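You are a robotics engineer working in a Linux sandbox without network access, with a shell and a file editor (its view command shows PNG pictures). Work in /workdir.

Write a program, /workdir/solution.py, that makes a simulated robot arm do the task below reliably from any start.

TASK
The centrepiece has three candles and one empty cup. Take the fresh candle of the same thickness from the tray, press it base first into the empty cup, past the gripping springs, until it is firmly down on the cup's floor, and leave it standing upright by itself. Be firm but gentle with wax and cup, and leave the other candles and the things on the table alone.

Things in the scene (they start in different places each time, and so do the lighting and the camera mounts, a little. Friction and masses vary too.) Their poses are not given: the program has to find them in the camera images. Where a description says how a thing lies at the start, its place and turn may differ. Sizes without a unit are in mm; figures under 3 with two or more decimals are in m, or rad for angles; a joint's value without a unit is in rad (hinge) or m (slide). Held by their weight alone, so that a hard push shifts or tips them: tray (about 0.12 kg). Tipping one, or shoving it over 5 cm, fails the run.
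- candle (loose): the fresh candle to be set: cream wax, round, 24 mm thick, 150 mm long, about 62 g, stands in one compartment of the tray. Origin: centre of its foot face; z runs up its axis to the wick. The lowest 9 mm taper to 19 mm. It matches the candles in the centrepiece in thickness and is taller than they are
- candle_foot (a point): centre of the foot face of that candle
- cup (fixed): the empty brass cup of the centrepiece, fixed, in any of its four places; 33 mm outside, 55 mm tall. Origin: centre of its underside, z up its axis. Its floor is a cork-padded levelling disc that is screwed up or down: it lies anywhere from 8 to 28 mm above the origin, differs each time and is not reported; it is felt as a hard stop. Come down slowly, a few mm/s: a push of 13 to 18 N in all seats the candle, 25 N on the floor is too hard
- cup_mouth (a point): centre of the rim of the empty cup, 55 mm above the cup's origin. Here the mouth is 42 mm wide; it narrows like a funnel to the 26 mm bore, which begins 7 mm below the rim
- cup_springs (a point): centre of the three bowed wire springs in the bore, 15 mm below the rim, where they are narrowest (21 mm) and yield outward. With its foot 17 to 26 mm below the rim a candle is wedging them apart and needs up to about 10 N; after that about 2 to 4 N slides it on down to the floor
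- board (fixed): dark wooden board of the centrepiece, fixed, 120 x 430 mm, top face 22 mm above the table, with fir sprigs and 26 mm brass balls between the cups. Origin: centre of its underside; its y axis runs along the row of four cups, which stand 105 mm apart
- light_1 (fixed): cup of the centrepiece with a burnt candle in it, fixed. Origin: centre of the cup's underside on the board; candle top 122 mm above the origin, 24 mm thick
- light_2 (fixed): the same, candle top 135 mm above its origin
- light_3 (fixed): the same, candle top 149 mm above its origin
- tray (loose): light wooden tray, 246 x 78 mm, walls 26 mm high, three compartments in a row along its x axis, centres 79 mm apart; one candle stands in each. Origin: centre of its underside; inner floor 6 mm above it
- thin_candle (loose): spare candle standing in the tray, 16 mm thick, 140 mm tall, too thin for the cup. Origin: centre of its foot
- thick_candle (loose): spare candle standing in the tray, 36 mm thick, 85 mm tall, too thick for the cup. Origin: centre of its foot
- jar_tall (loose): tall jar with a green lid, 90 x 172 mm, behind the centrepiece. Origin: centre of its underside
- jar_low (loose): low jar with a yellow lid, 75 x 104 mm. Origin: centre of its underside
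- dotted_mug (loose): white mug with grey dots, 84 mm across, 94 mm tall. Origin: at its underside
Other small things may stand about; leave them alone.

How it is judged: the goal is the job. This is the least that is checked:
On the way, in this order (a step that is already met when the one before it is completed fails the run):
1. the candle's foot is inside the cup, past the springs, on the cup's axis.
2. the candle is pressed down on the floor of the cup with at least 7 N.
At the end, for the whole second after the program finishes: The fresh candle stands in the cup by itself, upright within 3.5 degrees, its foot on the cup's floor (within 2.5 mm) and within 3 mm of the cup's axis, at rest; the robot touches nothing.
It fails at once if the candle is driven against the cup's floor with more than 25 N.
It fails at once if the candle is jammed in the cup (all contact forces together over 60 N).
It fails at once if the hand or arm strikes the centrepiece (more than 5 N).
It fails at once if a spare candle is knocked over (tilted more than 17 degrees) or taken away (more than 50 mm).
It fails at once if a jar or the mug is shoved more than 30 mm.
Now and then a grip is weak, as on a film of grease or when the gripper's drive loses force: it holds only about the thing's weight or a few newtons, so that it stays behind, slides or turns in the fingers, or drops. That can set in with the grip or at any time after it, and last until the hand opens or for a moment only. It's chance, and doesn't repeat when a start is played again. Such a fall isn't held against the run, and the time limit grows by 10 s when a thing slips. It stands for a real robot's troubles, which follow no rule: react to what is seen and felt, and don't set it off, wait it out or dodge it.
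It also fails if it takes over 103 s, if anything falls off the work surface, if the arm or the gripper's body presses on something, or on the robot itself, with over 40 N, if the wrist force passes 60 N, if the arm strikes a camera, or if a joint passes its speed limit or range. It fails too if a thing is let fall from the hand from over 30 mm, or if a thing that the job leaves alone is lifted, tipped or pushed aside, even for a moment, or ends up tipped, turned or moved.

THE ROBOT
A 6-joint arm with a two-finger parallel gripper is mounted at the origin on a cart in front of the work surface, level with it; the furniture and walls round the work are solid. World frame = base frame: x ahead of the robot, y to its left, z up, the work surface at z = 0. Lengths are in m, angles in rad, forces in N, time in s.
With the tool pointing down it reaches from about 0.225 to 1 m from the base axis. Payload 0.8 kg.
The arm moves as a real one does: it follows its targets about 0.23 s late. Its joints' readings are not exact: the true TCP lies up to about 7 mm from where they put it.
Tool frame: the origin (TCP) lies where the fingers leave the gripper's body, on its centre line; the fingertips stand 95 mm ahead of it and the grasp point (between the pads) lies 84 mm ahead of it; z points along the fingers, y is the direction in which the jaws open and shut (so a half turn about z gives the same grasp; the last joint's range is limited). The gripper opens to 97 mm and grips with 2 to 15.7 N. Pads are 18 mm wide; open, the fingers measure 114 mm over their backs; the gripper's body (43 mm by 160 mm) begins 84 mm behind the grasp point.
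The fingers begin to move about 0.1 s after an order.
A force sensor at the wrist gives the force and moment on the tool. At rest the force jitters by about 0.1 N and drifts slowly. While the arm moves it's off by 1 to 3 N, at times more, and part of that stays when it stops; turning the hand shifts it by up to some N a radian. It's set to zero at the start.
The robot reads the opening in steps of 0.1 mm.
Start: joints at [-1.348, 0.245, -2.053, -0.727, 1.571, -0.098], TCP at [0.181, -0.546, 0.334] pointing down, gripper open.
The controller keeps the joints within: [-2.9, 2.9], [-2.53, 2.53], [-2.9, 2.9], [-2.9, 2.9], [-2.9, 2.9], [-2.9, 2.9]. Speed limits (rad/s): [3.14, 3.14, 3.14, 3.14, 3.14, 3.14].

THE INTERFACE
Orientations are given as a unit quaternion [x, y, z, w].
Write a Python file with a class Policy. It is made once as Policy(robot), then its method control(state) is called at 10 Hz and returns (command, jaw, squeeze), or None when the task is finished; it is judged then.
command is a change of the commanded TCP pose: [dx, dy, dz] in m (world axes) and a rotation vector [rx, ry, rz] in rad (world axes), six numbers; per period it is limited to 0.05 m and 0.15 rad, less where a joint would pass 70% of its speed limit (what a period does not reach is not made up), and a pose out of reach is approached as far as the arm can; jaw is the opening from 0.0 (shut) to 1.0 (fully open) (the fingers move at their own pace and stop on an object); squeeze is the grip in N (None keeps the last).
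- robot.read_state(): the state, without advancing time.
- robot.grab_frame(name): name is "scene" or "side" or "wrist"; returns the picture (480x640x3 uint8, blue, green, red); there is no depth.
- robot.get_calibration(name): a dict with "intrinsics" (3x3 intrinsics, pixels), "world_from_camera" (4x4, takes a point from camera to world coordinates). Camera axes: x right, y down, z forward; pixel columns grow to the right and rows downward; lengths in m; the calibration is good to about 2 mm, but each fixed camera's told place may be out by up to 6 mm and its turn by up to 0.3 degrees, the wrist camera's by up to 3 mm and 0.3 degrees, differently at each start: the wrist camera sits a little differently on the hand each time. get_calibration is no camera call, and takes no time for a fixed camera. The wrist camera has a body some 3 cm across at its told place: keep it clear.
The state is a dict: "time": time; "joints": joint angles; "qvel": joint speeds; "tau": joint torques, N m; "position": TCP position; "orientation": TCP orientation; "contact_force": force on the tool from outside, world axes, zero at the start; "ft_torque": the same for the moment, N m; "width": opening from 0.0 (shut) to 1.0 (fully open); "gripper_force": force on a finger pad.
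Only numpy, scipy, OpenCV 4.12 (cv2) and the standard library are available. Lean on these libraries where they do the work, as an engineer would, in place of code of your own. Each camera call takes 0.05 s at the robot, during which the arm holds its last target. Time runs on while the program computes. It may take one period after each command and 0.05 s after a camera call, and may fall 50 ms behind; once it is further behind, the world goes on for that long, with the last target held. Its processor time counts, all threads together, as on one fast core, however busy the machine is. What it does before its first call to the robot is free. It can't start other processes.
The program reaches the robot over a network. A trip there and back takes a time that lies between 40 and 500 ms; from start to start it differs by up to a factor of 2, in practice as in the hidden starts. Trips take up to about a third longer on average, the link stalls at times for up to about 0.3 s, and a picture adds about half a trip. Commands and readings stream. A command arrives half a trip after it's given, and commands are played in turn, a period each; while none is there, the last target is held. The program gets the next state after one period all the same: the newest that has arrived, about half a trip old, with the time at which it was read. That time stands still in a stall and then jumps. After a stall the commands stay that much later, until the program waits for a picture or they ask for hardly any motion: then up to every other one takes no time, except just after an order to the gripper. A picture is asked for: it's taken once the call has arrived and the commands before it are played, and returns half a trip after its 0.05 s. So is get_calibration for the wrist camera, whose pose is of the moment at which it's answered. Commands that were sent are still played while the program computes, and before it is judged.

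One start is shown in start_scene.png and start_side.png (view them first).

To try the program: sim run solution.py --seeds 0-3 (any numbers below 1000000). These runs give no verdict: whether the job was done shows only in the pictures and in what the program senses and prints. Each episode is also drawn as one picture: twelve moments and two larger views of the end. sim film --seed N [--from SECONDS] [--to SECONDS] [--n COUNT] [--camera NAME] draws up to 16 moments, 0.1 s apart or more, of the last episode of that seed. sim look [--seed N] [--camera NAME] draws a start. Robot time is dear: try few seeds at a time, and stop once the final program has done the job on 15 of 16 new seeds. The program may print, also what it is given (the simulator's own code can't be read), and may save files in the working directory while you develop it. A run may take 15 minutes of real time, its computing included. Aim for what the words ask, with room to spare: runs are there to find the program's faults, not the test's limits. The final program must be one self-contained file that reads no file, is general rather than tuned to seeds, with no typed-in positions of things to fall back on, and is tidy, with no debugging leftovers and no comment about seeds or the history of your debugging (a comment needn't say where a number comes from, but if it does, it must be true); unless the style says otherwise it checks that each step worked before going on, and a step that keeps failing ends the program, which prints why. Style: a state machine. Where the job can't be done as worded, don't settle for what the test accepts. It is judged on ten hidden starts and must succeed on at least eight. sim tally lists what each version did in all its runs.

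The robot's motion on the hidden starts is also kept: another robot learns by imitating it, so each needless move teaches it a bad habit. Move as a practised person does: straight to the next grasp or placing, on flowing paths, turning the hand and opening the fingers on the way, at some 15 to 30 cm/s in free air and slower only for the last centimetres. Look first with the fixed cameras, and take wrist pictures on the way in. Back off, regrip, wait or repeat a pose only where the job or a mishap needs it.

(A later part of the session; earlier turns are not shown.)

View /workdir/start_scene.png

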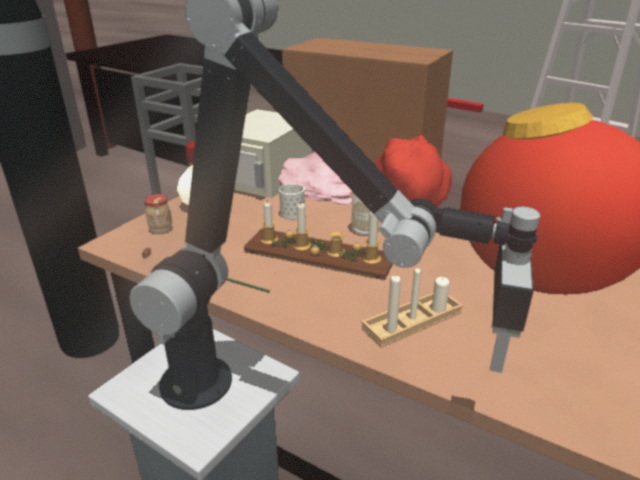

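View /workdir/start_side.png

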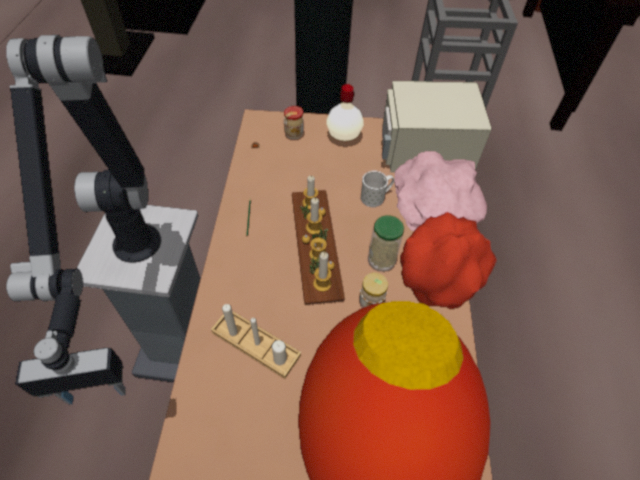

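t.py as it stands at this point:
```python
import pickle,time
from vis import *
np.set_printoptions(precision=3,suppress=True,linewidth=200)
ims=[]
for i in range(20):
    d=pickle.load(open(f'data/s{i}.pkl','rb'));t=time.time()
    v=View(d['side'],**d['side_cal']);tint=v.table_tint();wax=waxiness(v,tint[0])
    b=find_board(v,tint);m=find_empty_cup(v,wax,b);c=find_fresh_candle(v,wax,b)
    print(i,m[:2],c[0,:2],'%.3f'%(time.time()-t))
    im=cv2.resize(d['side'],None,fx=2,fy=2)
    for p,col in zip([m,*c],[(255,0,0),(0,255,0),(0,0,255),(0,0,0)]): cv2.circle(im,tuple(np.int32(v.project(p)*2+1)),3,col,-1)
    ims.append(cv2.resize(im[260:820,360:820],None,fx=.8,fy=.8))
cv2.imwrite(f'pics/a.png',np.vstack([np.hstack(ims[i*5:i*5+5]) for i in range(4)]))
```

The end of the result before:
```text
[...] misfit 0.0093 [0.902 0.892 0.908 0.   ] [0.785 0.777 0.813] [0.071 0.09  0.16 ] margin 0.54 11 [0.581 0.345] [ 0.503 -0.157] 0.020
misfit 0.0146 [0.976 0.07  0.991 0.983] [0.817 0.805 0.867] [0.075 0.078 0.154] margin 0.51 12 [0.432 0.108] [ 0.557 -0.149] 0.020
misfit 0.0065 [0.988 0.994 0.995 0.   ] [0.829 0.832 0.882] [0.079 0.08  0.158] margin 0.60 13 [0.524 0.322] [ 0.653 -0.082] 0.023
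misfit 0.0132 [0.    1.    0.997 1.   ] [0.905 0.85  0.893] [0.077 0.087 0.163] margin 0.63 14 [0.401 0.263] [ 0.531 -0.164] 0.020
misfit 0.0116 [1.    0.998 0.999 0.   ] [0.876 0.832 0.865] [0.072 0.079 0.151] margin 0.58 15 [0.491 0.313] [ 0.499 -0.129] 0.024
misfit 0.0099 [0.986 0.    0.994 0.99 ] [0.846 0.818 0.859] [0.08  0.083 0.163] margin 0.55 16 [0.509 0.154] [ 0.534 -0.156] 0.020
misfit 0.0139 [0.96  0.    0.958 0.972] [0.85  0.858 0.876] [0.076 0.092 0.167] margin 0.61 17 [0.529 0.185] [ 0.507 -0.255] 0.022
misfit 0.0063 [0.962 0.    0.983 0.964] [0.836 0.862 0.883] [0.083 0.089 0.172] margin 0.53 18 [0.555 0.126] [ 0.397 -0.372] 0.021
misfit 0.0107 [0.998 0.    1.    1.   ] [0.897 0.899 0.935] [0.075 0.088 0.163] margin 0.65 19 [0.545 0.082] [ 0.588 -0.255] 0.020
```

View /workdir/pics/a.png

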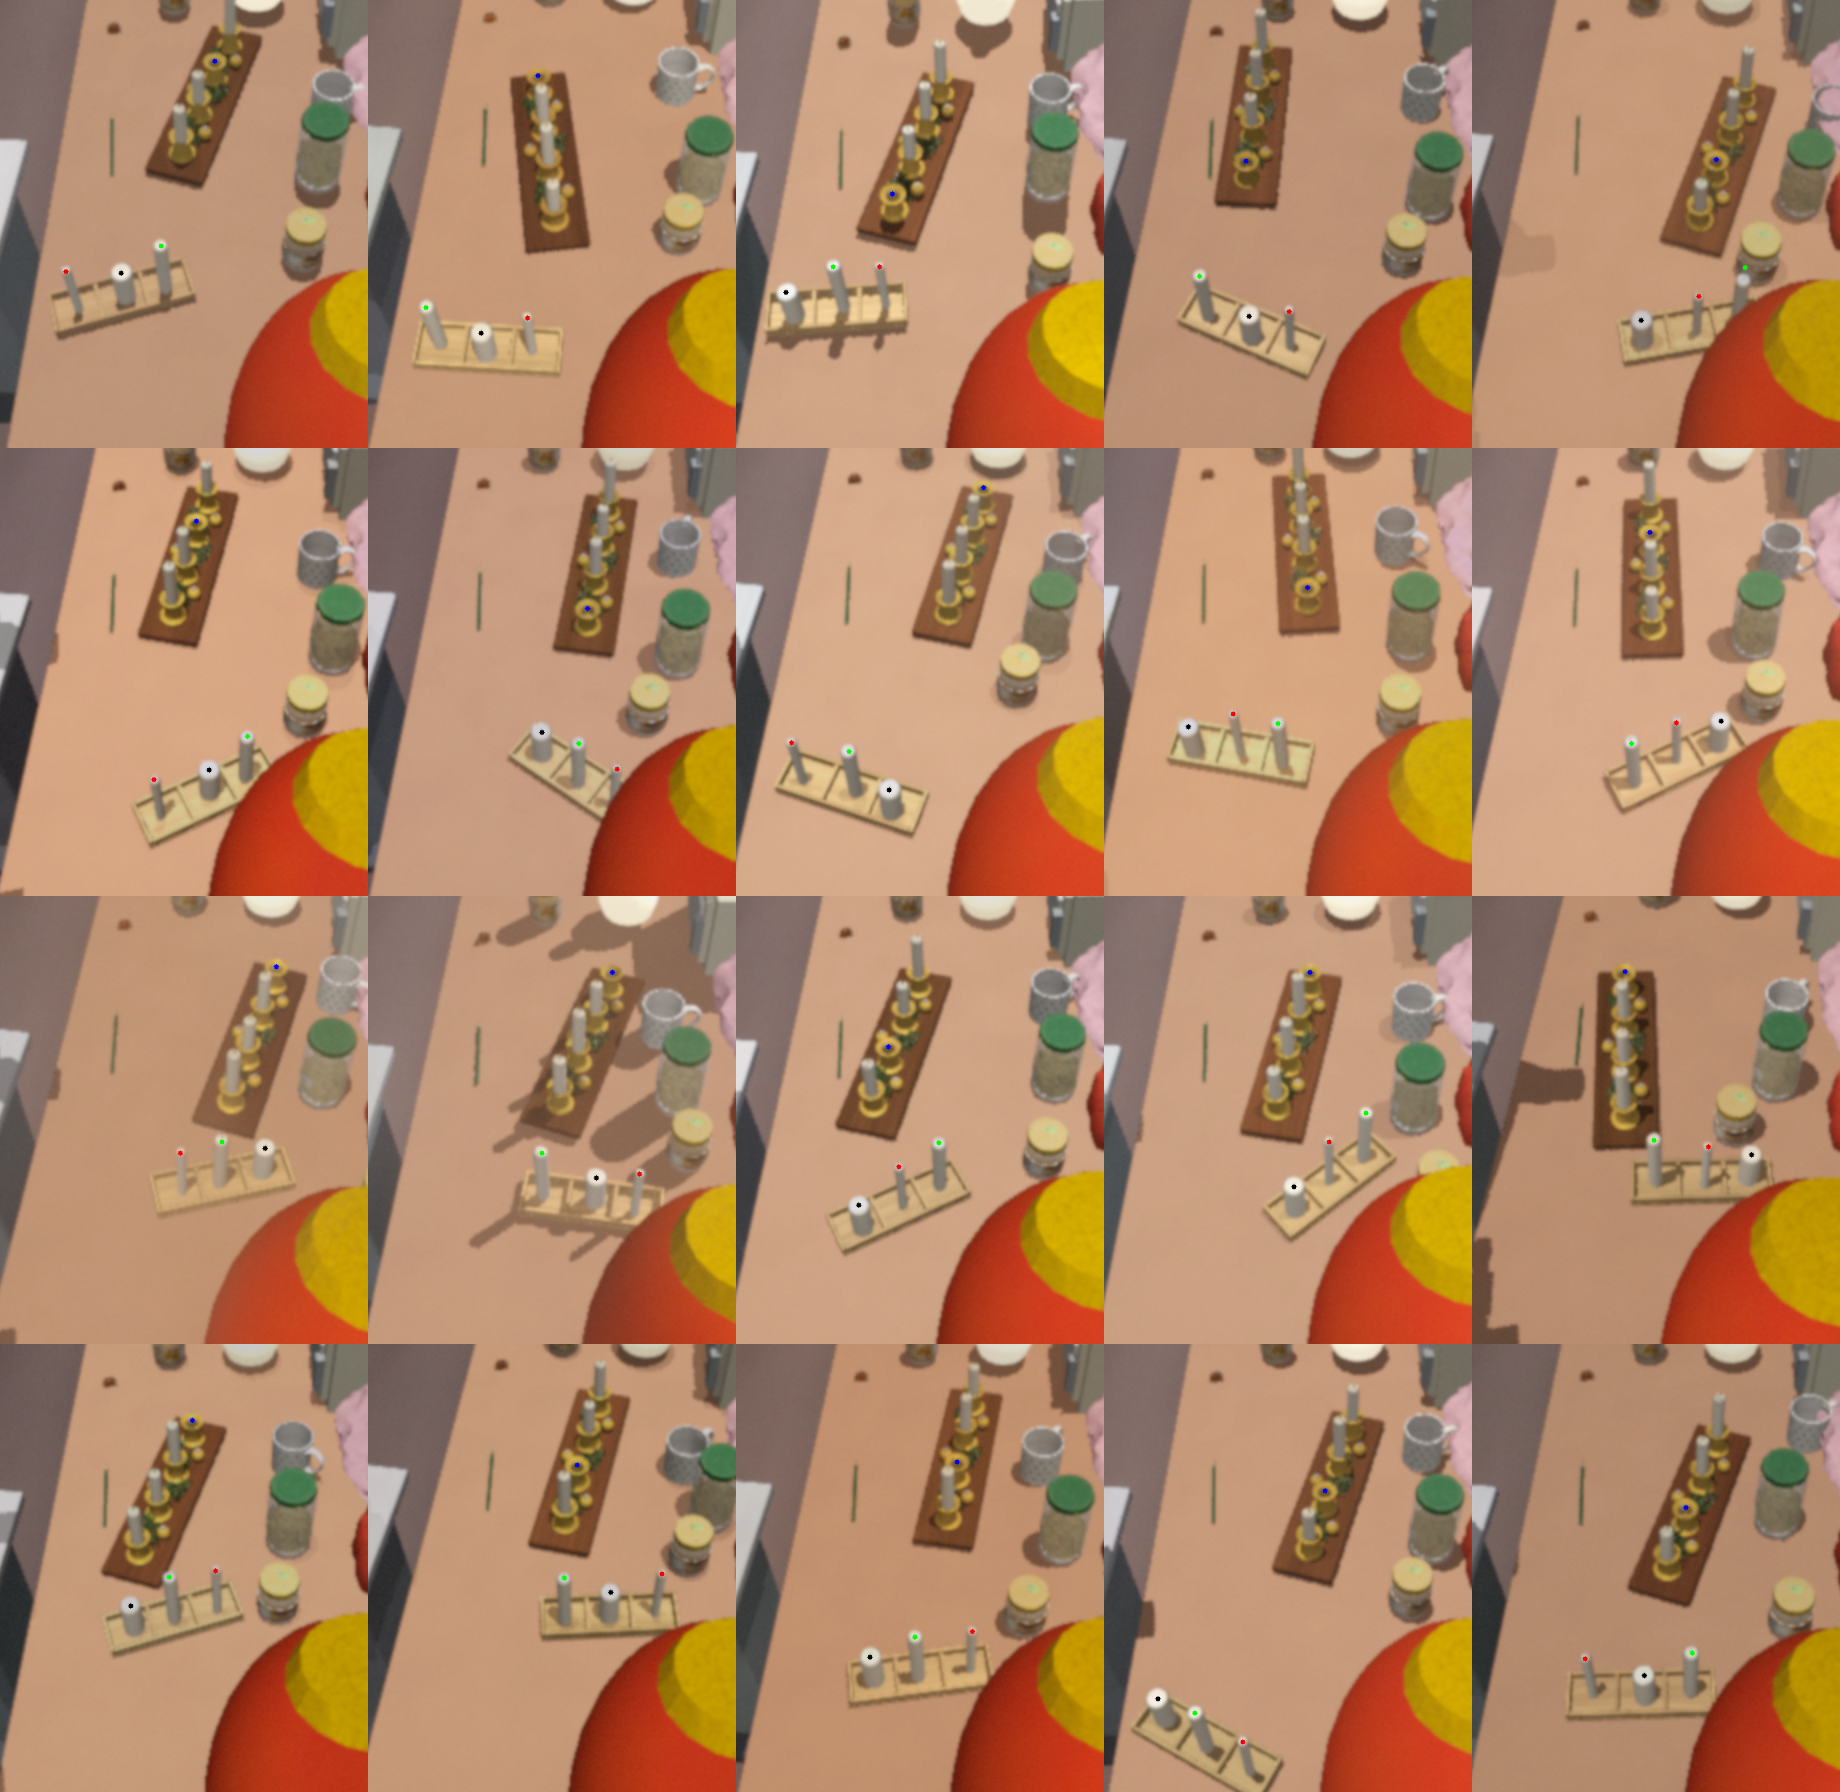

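```bash
cd /workdir; (cat vis.py; cat <<'E'
import pickle,time
from scipy.interpolate import BSpline
def down(yaw): return Rotation.from_euler('z',yaw)*Rotation.from_euler('x',np.pi)
def ortho(v,img,c,half,step):
    g=np.arange(-half,half+step/2,step);x,y=np.meshgrid(g,g)
    P=c+np.stack([x,y,0*x],-1);return P,v.sample(img,P)
class Policy:
    def __init__(s,r):
        s.r=r;s.g=s.run();s.log=[];s.pics=[];s.jaw=1.;s.sq=15.7;s.p=None;s.tag=''
        np.set_printoptions(precision=4,suppress=True,linewidth=200)
    def control(s,st):
        s.st=st
        if s.p is None: s.p=st['position'].copy();s.R=Rotation.from_quat(st['orientation'])
        p,R=s.p.copy(),s.R
        try: next(s.g)
        except StopIteration:
            f='/workdir/data/r_%d.pkl'%time.time_ns(); print('\n',f);pickle.dump((s.log,s.pics),open(f,'wb'));return None
        s.log.append((st,s.p.copy(),s.R.as_quat(),s.jaw,s.tag))
        return np.r_[s.p-p,(s.R*R.inv()).as_rotvec()],s.jaw,s.sq
    def look(s,n):
        im=s.r.grab_frame(n);a=s.r.read_state();c=s.r.get_calibration(n);b=s.r.read_state()
        print('look',n,s.st['time'],a['time'],b['time'])
        s.pics.append((n,im,c,b));return View(im,**c)
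    def move(s,p,R=None,T=1.):
        p0,R0=s.p.copy(),s.R;rv=((R if R is not None else R0)*R0.inv()).as_rotvec();n=int(T*10)
        for i in range(1,n+1):
            u=i/n;u=u*u*(3-2*u);s.p=p0+u*(p-p0);s.R=Rotation.from_rotvec(u*rv)*R0;yield
    def wait(s,n):
        for i in range(n): yield
    def run(s):
        v=s.look('side');tint=v.table_tint();wax=waxiness(v,tint[0])
        b=find_board(v,tint);m=find_empty_cup(v,wax,b);c=find_fresh_candle(v,wax,b)[0]
        R=down(np.arctan2(c[1],c[0]));s.jaw=.6
        yield from s.move(c+UP*.125,R,2.5);yield from s.wait(5)
        v=s.look('wrist');P,o=ortho(v,v.colour[...,0],c,.05,.001)
        y,x=np.mgrid[-15:16,-15:16];r=np.hypot(x,y);k=(r<11.5)/(r<11.5).sum()-((r>12.5)&(r<15))/((r>12.5)&(r<15)).sum()
        sc=cv2.filter2D(o,-1,k);c2=P.reshape(-1,3)[sc.argmax()];print(c,c2)
        yield from s.move(c2+UP*.045,T=1.);yield from s.wait(4);s.look('wrist')
        s.jaw=0;s.tag='close';yield from s.wait(15);s.look('wrist');s.tag='lift'
        yield from s.move(s.p+UP*.2,T=1.5);yield from s.wait(5);s.tag='carry'
        yield from s.move(np.r_[m[:2],s.p[2]],down(np.arctan2(m[1],m[0])),T=2.5);yield from s.wait(5);s.look('wrist')
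        yield from s.move(m+UP*(.195+.06),T=1.);yield from s.wait(5);s.look('wrist')
        yield from s.move(m+UP*(.195+.02),T=1.);yield from s.wait(5);s.look('wrist');s.look('scene');s.look('side')
        f0=s.st['contact_force'];s.tag='press'
        for i in range(250):
            f=s.st['contact_force']-f0
            if f[2]>12.5: break
            s.p=s.p+np.r_[np.clip(f[:2]*.0001,-.0004,.0004),-.0003];yield
        s.tag='hold';yield from s.wait(12);s.look('wrist');s.jaw=.6;s.tag='open';yield from s.wait(12);s.look('wrist')
        yield from s.move(s.p+UP*.1);yield from s.wait(5);s.look('wrist')
E
) > exp.py
cat > run.sh <<'E'
#!/bin/bash
sim run $1 --seeds $2 > out.txt; awk '/^seed/{s=$2; sub(":","",s)} /pkl/{system("mv "$1" data/r"s".pkl")}' out.txt; grep -v pkl out.txt
E
chmod +x run.sh; ./run.sh exp.py 0-1
cat > show.py <<'E'
import pickle,sys,cv2,numpy as np
log,pics=pickle.load(open(f'data/r{sys.argv[1]}.pkl','rb'))
ims=[p[1] for p in pics]
while len(ims)%3: ims.append(ims[0]*0)
cv2.imwrite('pics/a.png',np.vstack([np.hstack(ims[i:i+3]) for i in range(0,len(ims),3)]))
E
python3 show.py 0; python3 -c "import matplotlib"
```

View /workdir/pics/a.png

```text
seed 0: ran (48.21 s)
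  peaks (forces smoothed over 0.04 s; joint_speed as a share of its limit): {'wrist_N': 0.51, 'joint_speed': 0.2}
  printed:
    look side 0.0 0.1667 0.1667
    misfit 0.0117 [1.     0.9921 0.     0.9997] [0.837  0.8492 0.8644] [0.0718 0.0827 0.154 ] margin 0.58 look wrist 3.1667 3.4417 3.5417
    [ 0.4696 -0.1644  0.156 ] [ 0.4456 -0.1804  0.156 ]
    look wrist 4.9417 5.2 5.3167
    look wrist 6.825 7.0667 7.1917
    look wrist 12.175 12.4583 12.5667
    look wrist 14.075 14.3167 14.425
    look wrist 15.9 16.1667 16.2833
    look scene 15.9 16.5083 16.5083
    look side 15.9 16.7583 16.7583
    look wrist 42.975 43.2417 43.35
    look wrist 44.5417 44.85 44.975
    look wrist 46.4833 46.7333 46.85
    
seed 1: ran (45.77 s)
  peaks (forces smoothed over 0.04 s; joint_speed as a share of its limit): {'wrist_N': 14.28, 'joint_speed': 0.28}
  printed:
    look side 0.0 0.1917 0.1917
    misfit 0.0126 [0.     0.996  0.9998 0.9954] [0.8624 0.8886 0.8715] [0.0775 0.0781 0.1548] margin 0.61 look wrist 3.1833 3.45 3.6
    [ 0.3373 -0.3086  0.156 ] [ 0.3383 -0.3036  0.156 ]
    look wrist 5.0083 5.3083 5.45
    look wrist 6.95 7.225 7.3583
    look wrist 12.35 12.6333 12.775
    look wrist 14.2917 14.5583 14.7167
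    look wrist 16.2 16.475 16.6167
    look scene 16.2 16.9083 16.9083
    look side 16.2 17.1667 17.1667
    look wrist 40.475 40.7583 40.8917
    look wrist 42.0917 42.3833 42.5167
    look wrist 44.0083 44.2833 44.4083
    
seed 0 drawn, picture: /workdir/pics/film_22_0.png
seed 1 drawn, picture: /workdir/pics/film_22_1.png
2 run
Traceback (most recent call last):
  File "<string>", line 1, in <module>
    import matplotlib
ModuleNotFoundError: No module named 'matplotlib'
```

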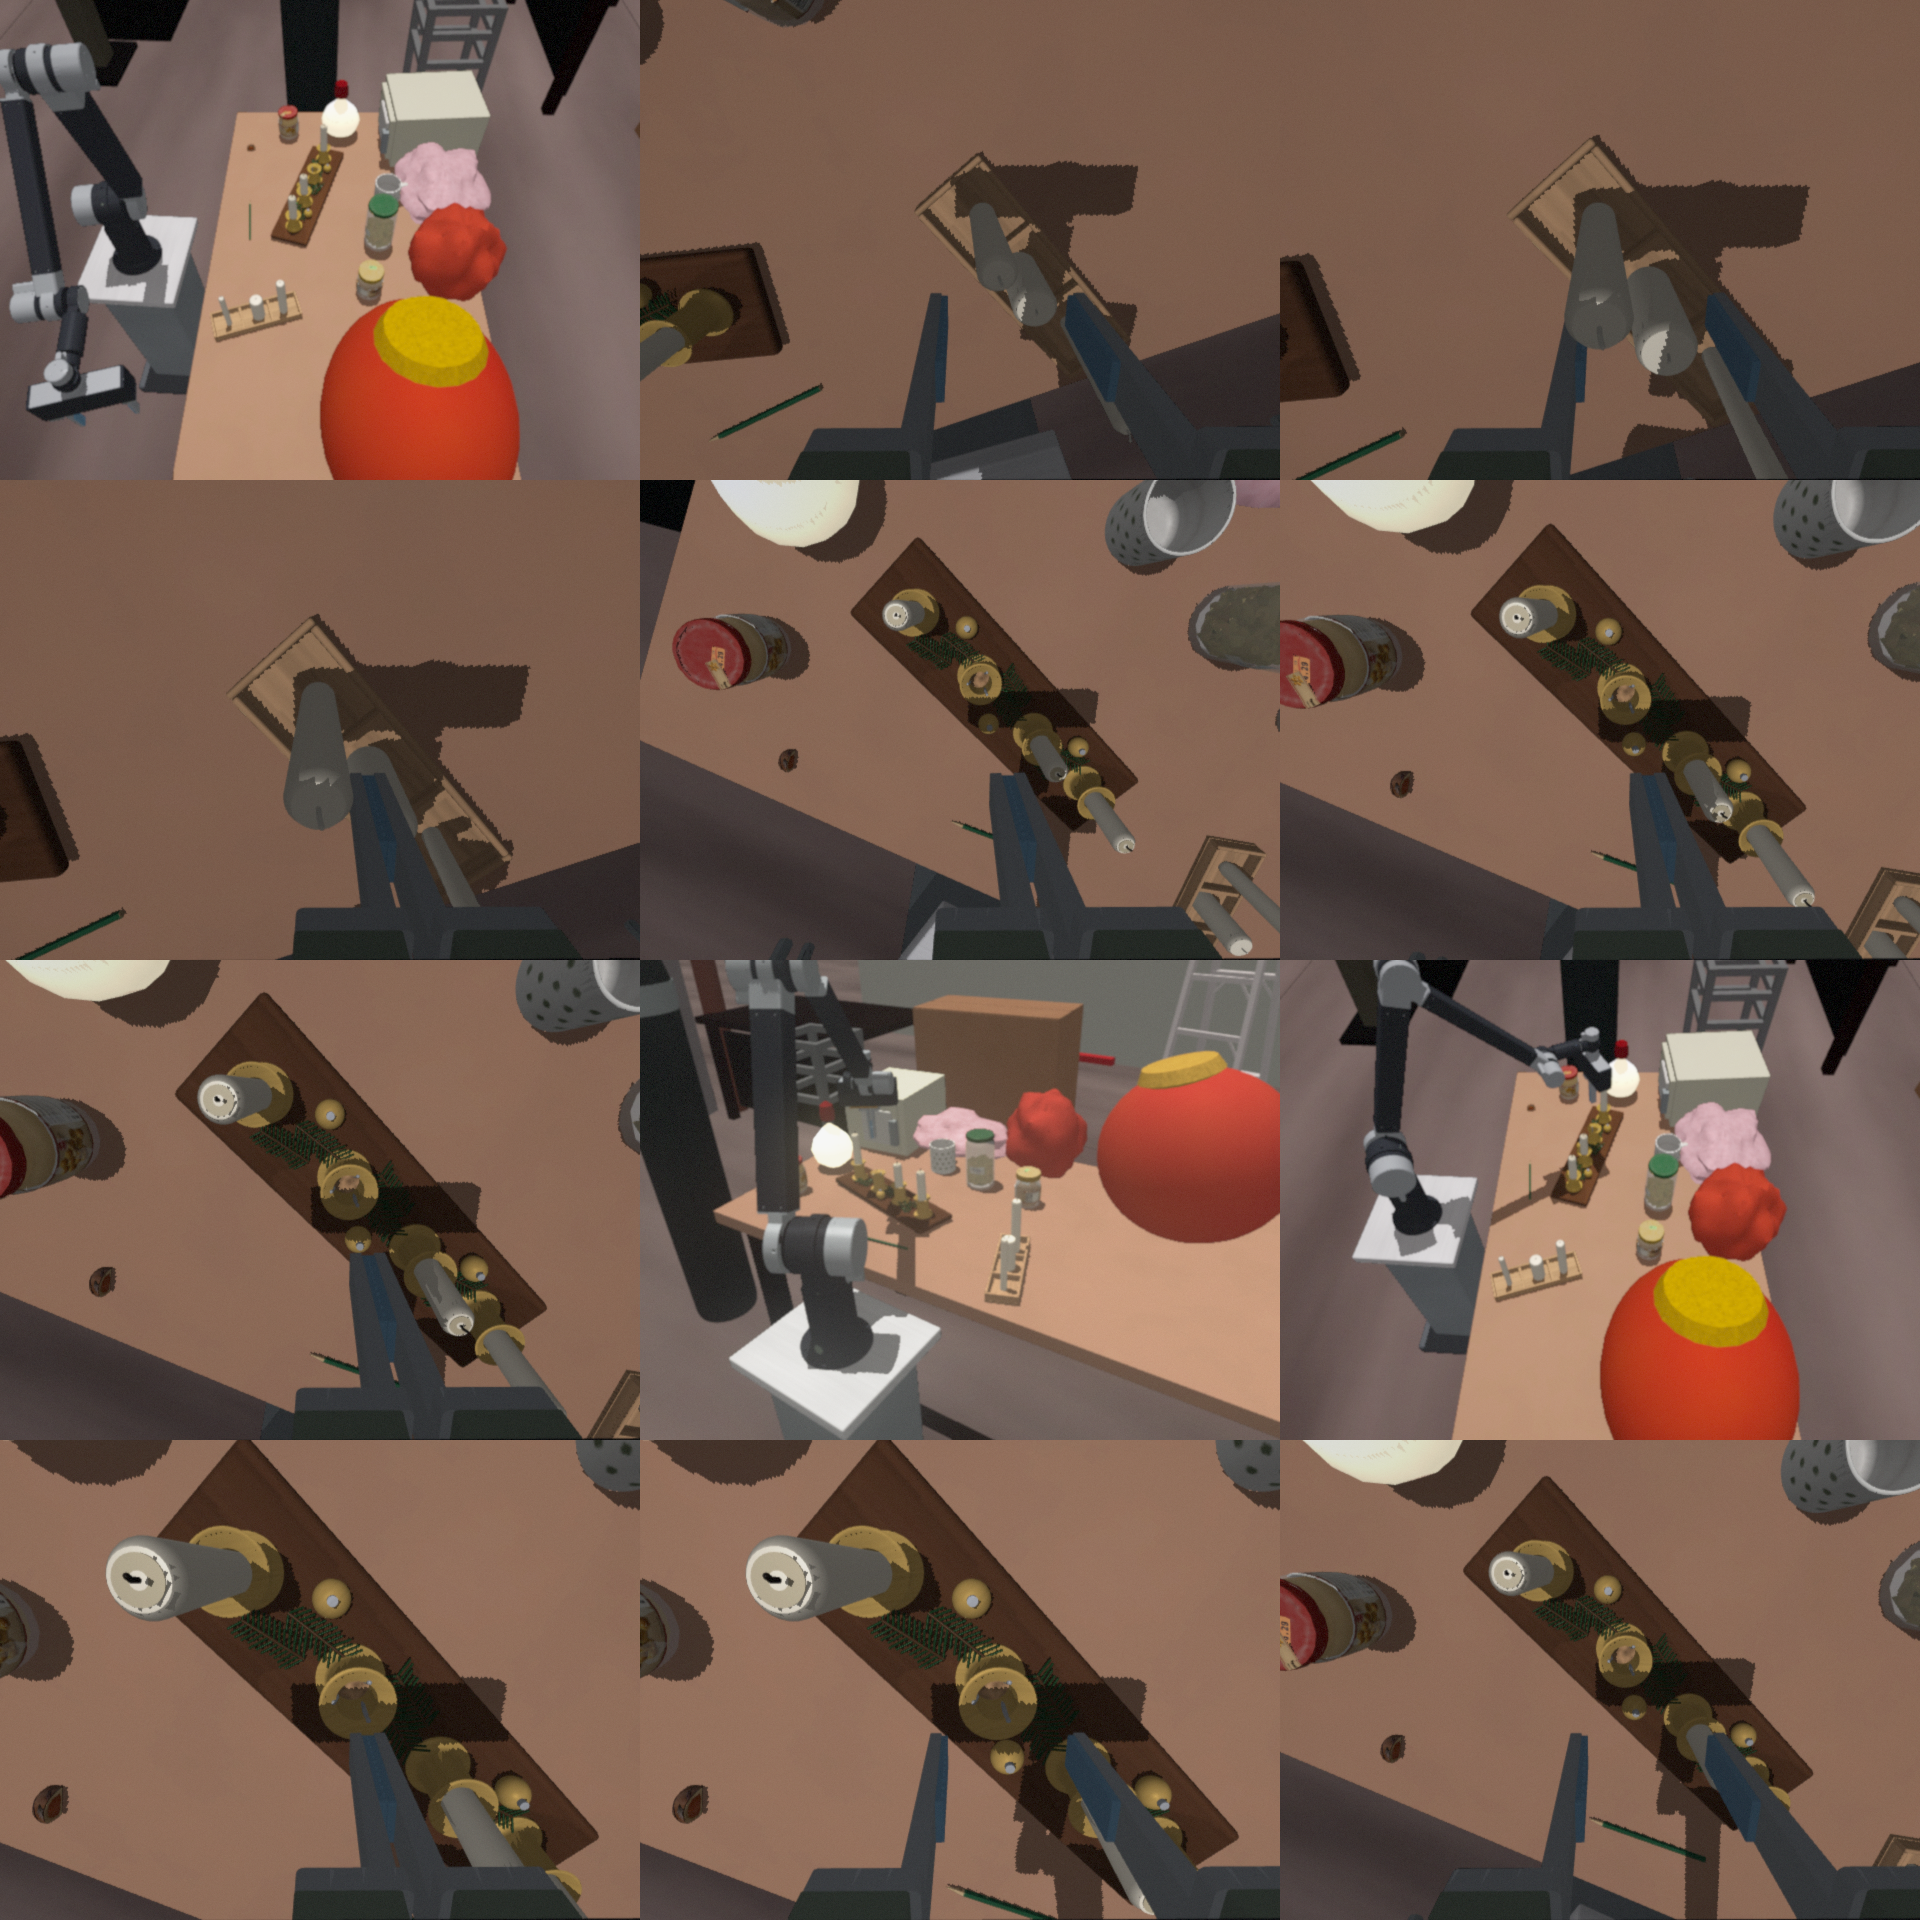

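```bash
cd /workdir; cp data/r0.pkl data/e0.pkl; cp data/r1.pkl data/e1.pkl; python3 show.py 1; cat > lg.py <<'E'
import pickle,sys,numpy as np
np.set_printoptions(precision=2,suppress=True,linewidth=200,floatmode='fixed',sign=' ')
log,pics=pickle.load(open(f'data/r{sys.argv[1]}.pkl','rb'))
a,b,k=float(sys.argv[2]),float(sys.argv[3]),int(sys.argv[4])
for st,p,q,j,tag in log[::k]:
    if a<=st['time']<=b: print('%.2f %s z%.1f'%(st['time'],tag,st['position'][2]*1e3),'e',(p-st['position'])*1e3,'F',st['contact_force'],'M',st['ft_torque'][:2],'w%.1f g%.1f'%(st['width']*97,st['gripper_force']))
E
python3 lg.py 1 4 13 2; python3 lg.py 1 24 42 3
```

View /workdir/pics/a.png

```text
4.00  z280.4 e [  0.31   2.82 -39.44] F [-0.08  0.59 -0.24] M [ 0.01  0.01] w58.2 g0.0
4.21  z269.3 e [  0.43   3.57 -51.00] F [ 0.69 -0.15  0.07] M [-0.00 -0.01] w58.2 g0.0
4.41  z249.5 e [  0.34   3.36 -46.27] F [-0.16  0.57  1.36] M [ 0.00 -0.01] w58.2 g0.0
4.60  z228.4 e [  0.22   2.09 -27.40] F [ 1.05 -0.12  0.83] M [ 0.00  0.00] w58.2 g0.0
4.81  z210.6 e [ 0.16  0.82 -9.56] F [ 0.29  0.46  0.24] M [-0.00 -0.00] w58.2 g0.0
5.01 close z203.4 e [ 0.02  0.37 -2.40] F [-0.05  0.21  0.09] M [ 0.00  0.01] w58.2 g0.0
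5.65 close z201.9 e [-0.08  0.32 -0.85] F [ 0.11  0.48  0.18] M [ 0.00 -0.00] w58.2 g0.0
5.81 close z201.8 e [-0.08  0.32 -0.81] F [ 0.04  0.38  0.32] M [-0.00 -0.01] w47.8 g0.0
6.04 close z201.8 e [-0.08  0.29 -0.79] F [ 0.07  0.25  0.12] M [ 0.00 -0.00] w23.6 g15.7
6.23 close z201.8 e [-0.08  0.30 -0.79] F [ 0.14  0.41 -0.07] M [-0.00 -0.00] w23.6 g15.7
6.42 close z201.8 e [-0.08  0.30 -0.79] F [ 0.07  0.27  0.06] M [ 0.01 -0.01] w23.6 g15.7
6.64 close z201.8 e [-0.08  0.29 -0.79] F [-0.05  0.35  0.12] M [ 0.01 -0.00] w23.6 g15.7
6.83 close z201.8 e [-0.09  0.30 -0.79] F [ 0.03  0.30  0.07] M [ 0.01 -0.01] w23.6 g15.7
7.47 lift z201.8 e [-0.08  0.30  8.93] F [ 0.08  0.30  0.24] M [ 0.01 -0.02] w23.6 g15.7
7.64 lift z201.8 e [-0.08  0.30 34.29] F [-0.02  0.28  0.09] M [ 0.01 -0.00] w23.6 g15.7
7.86 lift z204.8 e [ 1.76 -1.83 66.63] F [-0.17  0.43 -1.37] M [-0.02 -0.03] w23.6 g15.7
8.06 lift z226.0 e [ 2.20 -2.33 85.02] F [-0.82  2.25 -0.98] M [ 0.00 -0.01] w23.6 g15.7
8.25 lift z255.9 e [ 1.78 -1.84 93.23] F [-1.11  0.64 -1.00] M [-0.00 -0.00] w23.6 g15.7
8.46 lift z294.8 e [ 1.34 -1.34 85.44] F [ 0.55  0.42 -1.37] M [-0.02 -0.01] w23.6 g15.7
8.64 lift z329.0 e [ 1.08 -1.05 69.41] F [-0.38  0.42 -0.66] M [-0.01 -0.01] w23.6 g15.7
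8.85 lift z362.1 e [ 1.08 -1.04 38.85] F [ 0.57 -0.63 -0.36] M [-0.00 -0.01] w23.6 g15.7
9.05 lift z385.4 e [ 1.07 -1.04 15.61] F [ 1.11  0.31 -1.08] M [ 0.00 -0.02] w23.6 g15.7
9.25 lift z397.3 e [ 0.36 -0.21  3.67] F [ 0.69  0.61 -0.33] M [ 0.01 -0.00] w23.6 g15.7
9.44 carry z400.3 e [  1.77  10.26   0.74] F [-0.01  0.37 -0.58] M [ 0.00 -0.00] w23.6 g15.7
9.67 carry z401.3 e [ 6.15 38.40 -0.35] F [ 0.43  0.18 -0.73] M [-0.01  0.02] w23.6 g15.7
9.84 carry z404.3 e [10.76 76.88 -3.31] F [ 0.31 -0.42 -0.10] M [-0.00  0.02] w23.6 g15.7
10.06 carry z403.8 e [ 15.81 107.16  -2.76] F [ 1.26  0.73  0.02] M [-0.02  0.01] w23.6 g15.7
10.26 carry z403.1 e [ 19.69 131.33  -2.14] F [ 1.54 -0.79  1.45] M [-0.01  0.00] w23.6 g15.7
10.46 carry z403.3 e [ 21.84 148.06  -2.31] F [ 0.79 -0.18  0.18] M [-0.01 -0.00] w23.6 g15.7
10.67 carry z403.4 e [ 22.33 154.12  -2.41] F [-0.90  0.21 -0.67] M [-0.00  0.01] w23.6 g15.7
10.86 carry z403.5 e [ 22.55 157.30  -2.47] F [-1.20  1.56  0.38] M [ 0.00  0.00] w23.6 g15.7
11.06 carry z402.1 e [ 25.57 149.14  -1.07] F [-3.15  0.58  0.49] M [ 0.02  0.03] w23.6 g15.7
11.26 carry z401.8 e [ 24.14 134.00  -0.81] F [ 1.25  1.42  0.35] M [ 0.01 -0.02] w23.6 g15.7
11.47 carry z402.2 e [ 20.26 108.01  -1.16] F [ 1.43  0.24 -2.23] M [ 0.02 -0.00] w23.6 g15.7
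11.66 carry z402.3 e [15.96 78.47 -1.33] F [-0.85 -0.59 -0.88] M [ 0.02 -0.01] w23.6 g15.7
11.87 carry z402.4 e [10.23 39.54 -1.41] F [-0.95  1.20  0.53] M [ 0.02  0.00] w23.6 g15.7
12.05 carry z402.6 e [ 4.78 14.79 -1.58] F [ 1.29  0.95 -0.78] M [ 0.04 -0.01] w23.6 g15.7
12.24 carry z401.8 e [ 1.37  3.71 -0.78] F [-0.03  1.23 -0.15] M [ 0.03 -0.01] w23.6 g15.7
12.89 carry z401.8 e [-0.05  0.37 -7.95] F [ 0.06  0.85 -0.42] M [ 0.01 -0.00] w23.6 g15.7
24.27 press z272.7 e [ 0.19  0.45 -2.28] F [ 0.15  0.75 -0.43] M [ 0.02 -0.00] w23.6 g15.7
24.56 press z271.8 e [ 0.12  0.44 -2.31] F [-0.03  0.93 -0.70] M [ 0.01 -0.00] w23.6 g15.7
24.88 press z270.9 e [ 0.13  0.43 -2.25] F [ 0.10  0.75 -0.54] M [ 0.01 -0.01] w23.6 g15.7
25.16 press z270.0 e [ 0.17  0.49 -2.33] F [ 0.40  1.02 -0.38] M [ 0.05  0.03] w23.6 g15.7
25.47 press z269.5 e [-0.19  0.53 -2.68] F [-0.67  1.71  1.84] M [ 0.26  0.21] w23.6 g15.7
25.77 press z269.1 e [-0.83  0.77 -3.18] F [-1.28  2.72  6.05] M [ 0.45  0.46] w23.6 g15.7
26.06 press z268.1 e [-1.18  1.35 -3.13] F [-1.21  3.95  5.58] M [ 0.95  0.60] w23.6 g15.7
26.37 press z267.6 e [-2.08  2.19 -3.49] F [-2.42  4.45  6.97] M [ 1.01  0.74] w23.6 g15.8
26.67 press z267.0 e [-3.08  3.11 -3.75] F [-2.88  4.33  7.65] M [ 1.04  0.86] w23.6 g15.8
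26.93 press z266.3 e [-3.83  3.82 -4.02] F [-3.10  4.48  9.12] M [ 1.03  0.90] w23.7 g15.8
27.26 press z263.5 e [-2.26  4.29 -2.14] F [-1.03  3.75  1.27] M [ 0.90  0.31] w23.6 g15.8
27.57 press z262.8 e [-0.91  2.63 -2.26] F [ 0.74  1.66 -0.15] M [ 0.21 -0.09] w23.6 g15.7
27.87 press z261.6 e [ 0.33  1.54 -1.96] F [-0.01  0.93 -0.69] M [ 0.02  0.00] w23.6 g15.7
28.18 press z260.8 e [ 0.52  0.80 -2.09] F [ 0.40  0.75 -0.66] M [ 0.02 -0.01] w23.6 g15.7
28.47 press z260.1 e [ 0.52  0.49 -2.28] F [ 0.57  0.54 -0.53] M [ 0.00  0.00] w23.6 g15.7
28.77 press z259.3 e [ 0.43  0.29 -2.42] F [ 0.48  0.67 -0.52] M [ 0.00 -0.00] w23.6 g15.7
29.03 press z258.6 e [ 0.37  0.18 -2.63] F [ 0.52  0.80 -0.48] M [ 0.01 -0.02] w23.6 g15.7
29.36 press z257.8 e [ 0.21  0.11 -2.69] F [ 0.20  0.71 -0.66] M [-0.00  0.03] w23.6 g15.7
29.66 press z257.0 e [ 0.00 -0.01 -2.77] F [ 0.02  0.56 -0.30] M [-0.08  0.14] w23.6 g15.7
29.97 press z255.7 e [ 0.26  0.07 -2.41] F [-0.10  0.63 -0.19] M [-0.05  0.12] w23.6 g15.7
30.26 press z254.9 e [ 0.09 -0.07 -2.53] F [-0.64  0.25  0.23] M [-0.14  0.15] w23.6 g15.7
30.57 press z254.4 e [-0.28 -0.34 -2.91] F [-0.50  0.26  2.16] M [-0.19  0.30] w23.6 g15.7
30.86 press z253.5 e [-0.25 -0.34 -2.92] F [-0.40  0.47  3.44] M [-0.14  0.19] w23.6 g15.7
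31.17 press z252.5 e [-0.08 -0.34 -2.77] F [-0.31  0.60  3.77] M [-0.07  0.13] w23.6 g15.7
31.45 press z251.4 e [ 0.16 -0.38 -2.58] F [-0.30 -0.62  2.46] M [-0.13  0.17] w23.6 g15.7
31.77 press z250.1 e [ 0.23 -0.04 -2.25] F [-0.72  1.08  2.21] M [ 0.16  0.23] w23.6 g15.7
32.06 press z249.4 e [-0.25  0.64 -2.39] F [ 0.19  0.52  1.06] M [ 0.01  0.01] w23.6 g15.7
32.37 press z248.2 e [ 0.11  0.79 -2.06] F [-0.07  0.92 -0.76] M [ 0.02  0.02] w23.6 g15.7
32.67 press z247.9 e [-0.40  0.69 -2.70] F [-1.11  0.97  1.60] M [ 0.08  0.25] w23.6 g15.7
32.98 press z246.5 e [-0.36  0.82 -2.19] F [-0.45  0.35  0.26] M [-0.11  0.09] w23.6 g15.7
33.26 press z246.2 e [-0.73  0.65 -2.78] F [-0.78  0.83  1.95] M [ 0.06  0.26] w23.6 g15.7
33.58 press z245.0 e [-0.68  0.86 -2.53] F [-0.85  0.97  1.40] M [ 0.08  0.16] w23.6 g15.7
33.87 press z244.1 e [-0.69  1.07 -2.54] F [-0.78  1.17  1.46] M [ 0.09  0.20] w23.6 g15.7
34.17 press z243.2 e [-0.59  0.93 -2.51] F [-0.31  0.63  1.36] M [ 0.02  0.15] w23.6 g15.7
34.47 press z242.3 e [-0.28  0.33 -2.51] F [-0.37  0.04  1.74] M [-0.09  0.07] w23.6 g15.7
34.75 press z241.5 e [-0.18  0.12 -2.56] F [-0.22  0.12  1.71] M [-0.10  0.05] w23.6 g15.7
35.07 press z240.5 e [ 0.02  0.02 -2.50] F [ 0.18  0.20  1.84] M [-0.10  0.03] w23.6 g15.7
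35.37 press z239.6 e [ 0.14 -0.03 -2.50] F [-0.07  0.48  1.67] M [-0.10  0.03] w23.6 g15.7
35.67 press z238.7 e [ 0.19 -0.13 -2.47] F [-0.13  0.30  1.86] M [-0.11  0.02] w23.6 g15.7
35.97 press z237.8 e [ 0.25 -0.26 -2.47] F [-0.15  0.22  1.95] M [-0.14  0.01] w23.6 g15.7
36.27 press z236.9 e [ 0.31 -0.36 -2.50] F [-0.25  0.31  1.85] M [-0.15 -0.01] w23.6 g15.7
36.55 press z236.0 e [ 0.36 -0.54 -2.54] F [-0.04  0.22  1.59] M [-0.14 -0.01] w23.6 g15.7
36.84 press z235.2 e [ 0.49 -0.73 -2.56] F [ 0.04 -0.02  1.48] M [-0.13 -0.02] w23.6 g15.7
37.16 press z234.2 e [ 0.21 -0.13 -2.47] F [-0.37  0.83  1.72] M [ 0.03  0.09] w23.6 g15.7
37.43 press z233.4 e [ 0.02  0.26 -2.57] F [-0.36  1.17  1.85] M [ 0.11  0.15] w23.6 g15.7
37.75 press z232.4 e [-0.02  0.48 -2.53] F [-0.26  1.11  1.40] M [ 0.11  0.15] w23.6 g15.7
38.07 press z231.5 e [-0.15  0.63 -2.47] F [-0.59  1.37  1.53] M [ 0.12  0.17] w23.6 g15.7
38.37 press z230.6 e [-0.29  0.85 -2.47] F [-0.39  1.07  1.89] M [ 0.17  0.21] w23.6 g15.7
38.66 press z230.2 e [-0.72  0.90 -2.97] F [-1.28  1.20  5.40] M [ 0.12  0.41] w23.6 g15.7
38.92 press z230.1 e [-1.53  0.83 -3.81] F [-1.86  1.02  8.95] M [ 0.09  0.53] w23.6 g15.7
39.23 hold z230.0 e [-2.28  0.70 -4.33] F [-2.31  1.21 12.05] M [ 0.05  0.64] w23.6 g15.7
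39.56 hold z230.0 e [-2.59  0.56 -4.27] F [-2.51  0.61 13.63] M [ 0.02  0.64] w23.6 g15.7
39.85 hold z229.9 e [-2.92  0.42 -4.19] F [-2.16  0.86 14.12] M [ 0.01  0.55] w23.6 g15.7
40.17 hold z229.9 e [-2.98  0.38 -4.18] F [-2.24  1.05 14.41] M [ 0.04  0.56] w23.6 g15.7
40.48 open z229.9 e [-2.98  0.38 -4.18] F [-2.31  0.94 14.41] M [ 0.05  0.57] w23.6 g15.7
41.19 open z229.1 e [-2.60  0.85 -3.40] F [ 0.50  0.15 -0.78] M [-0.05  0.01] w25.3 g0.0
41.46 open z225.9 e [-0.59  1.78 -0.23] F [-0.09  0.65  0.88] M [ 0.02 -0.01] w56.6 g0.0
41.78 open z225.8 e [-0.13  1.23 -0.08] F [-0.09  0.80  0.72] M [ 0.02 -0.01] w58.2 g0.0
```

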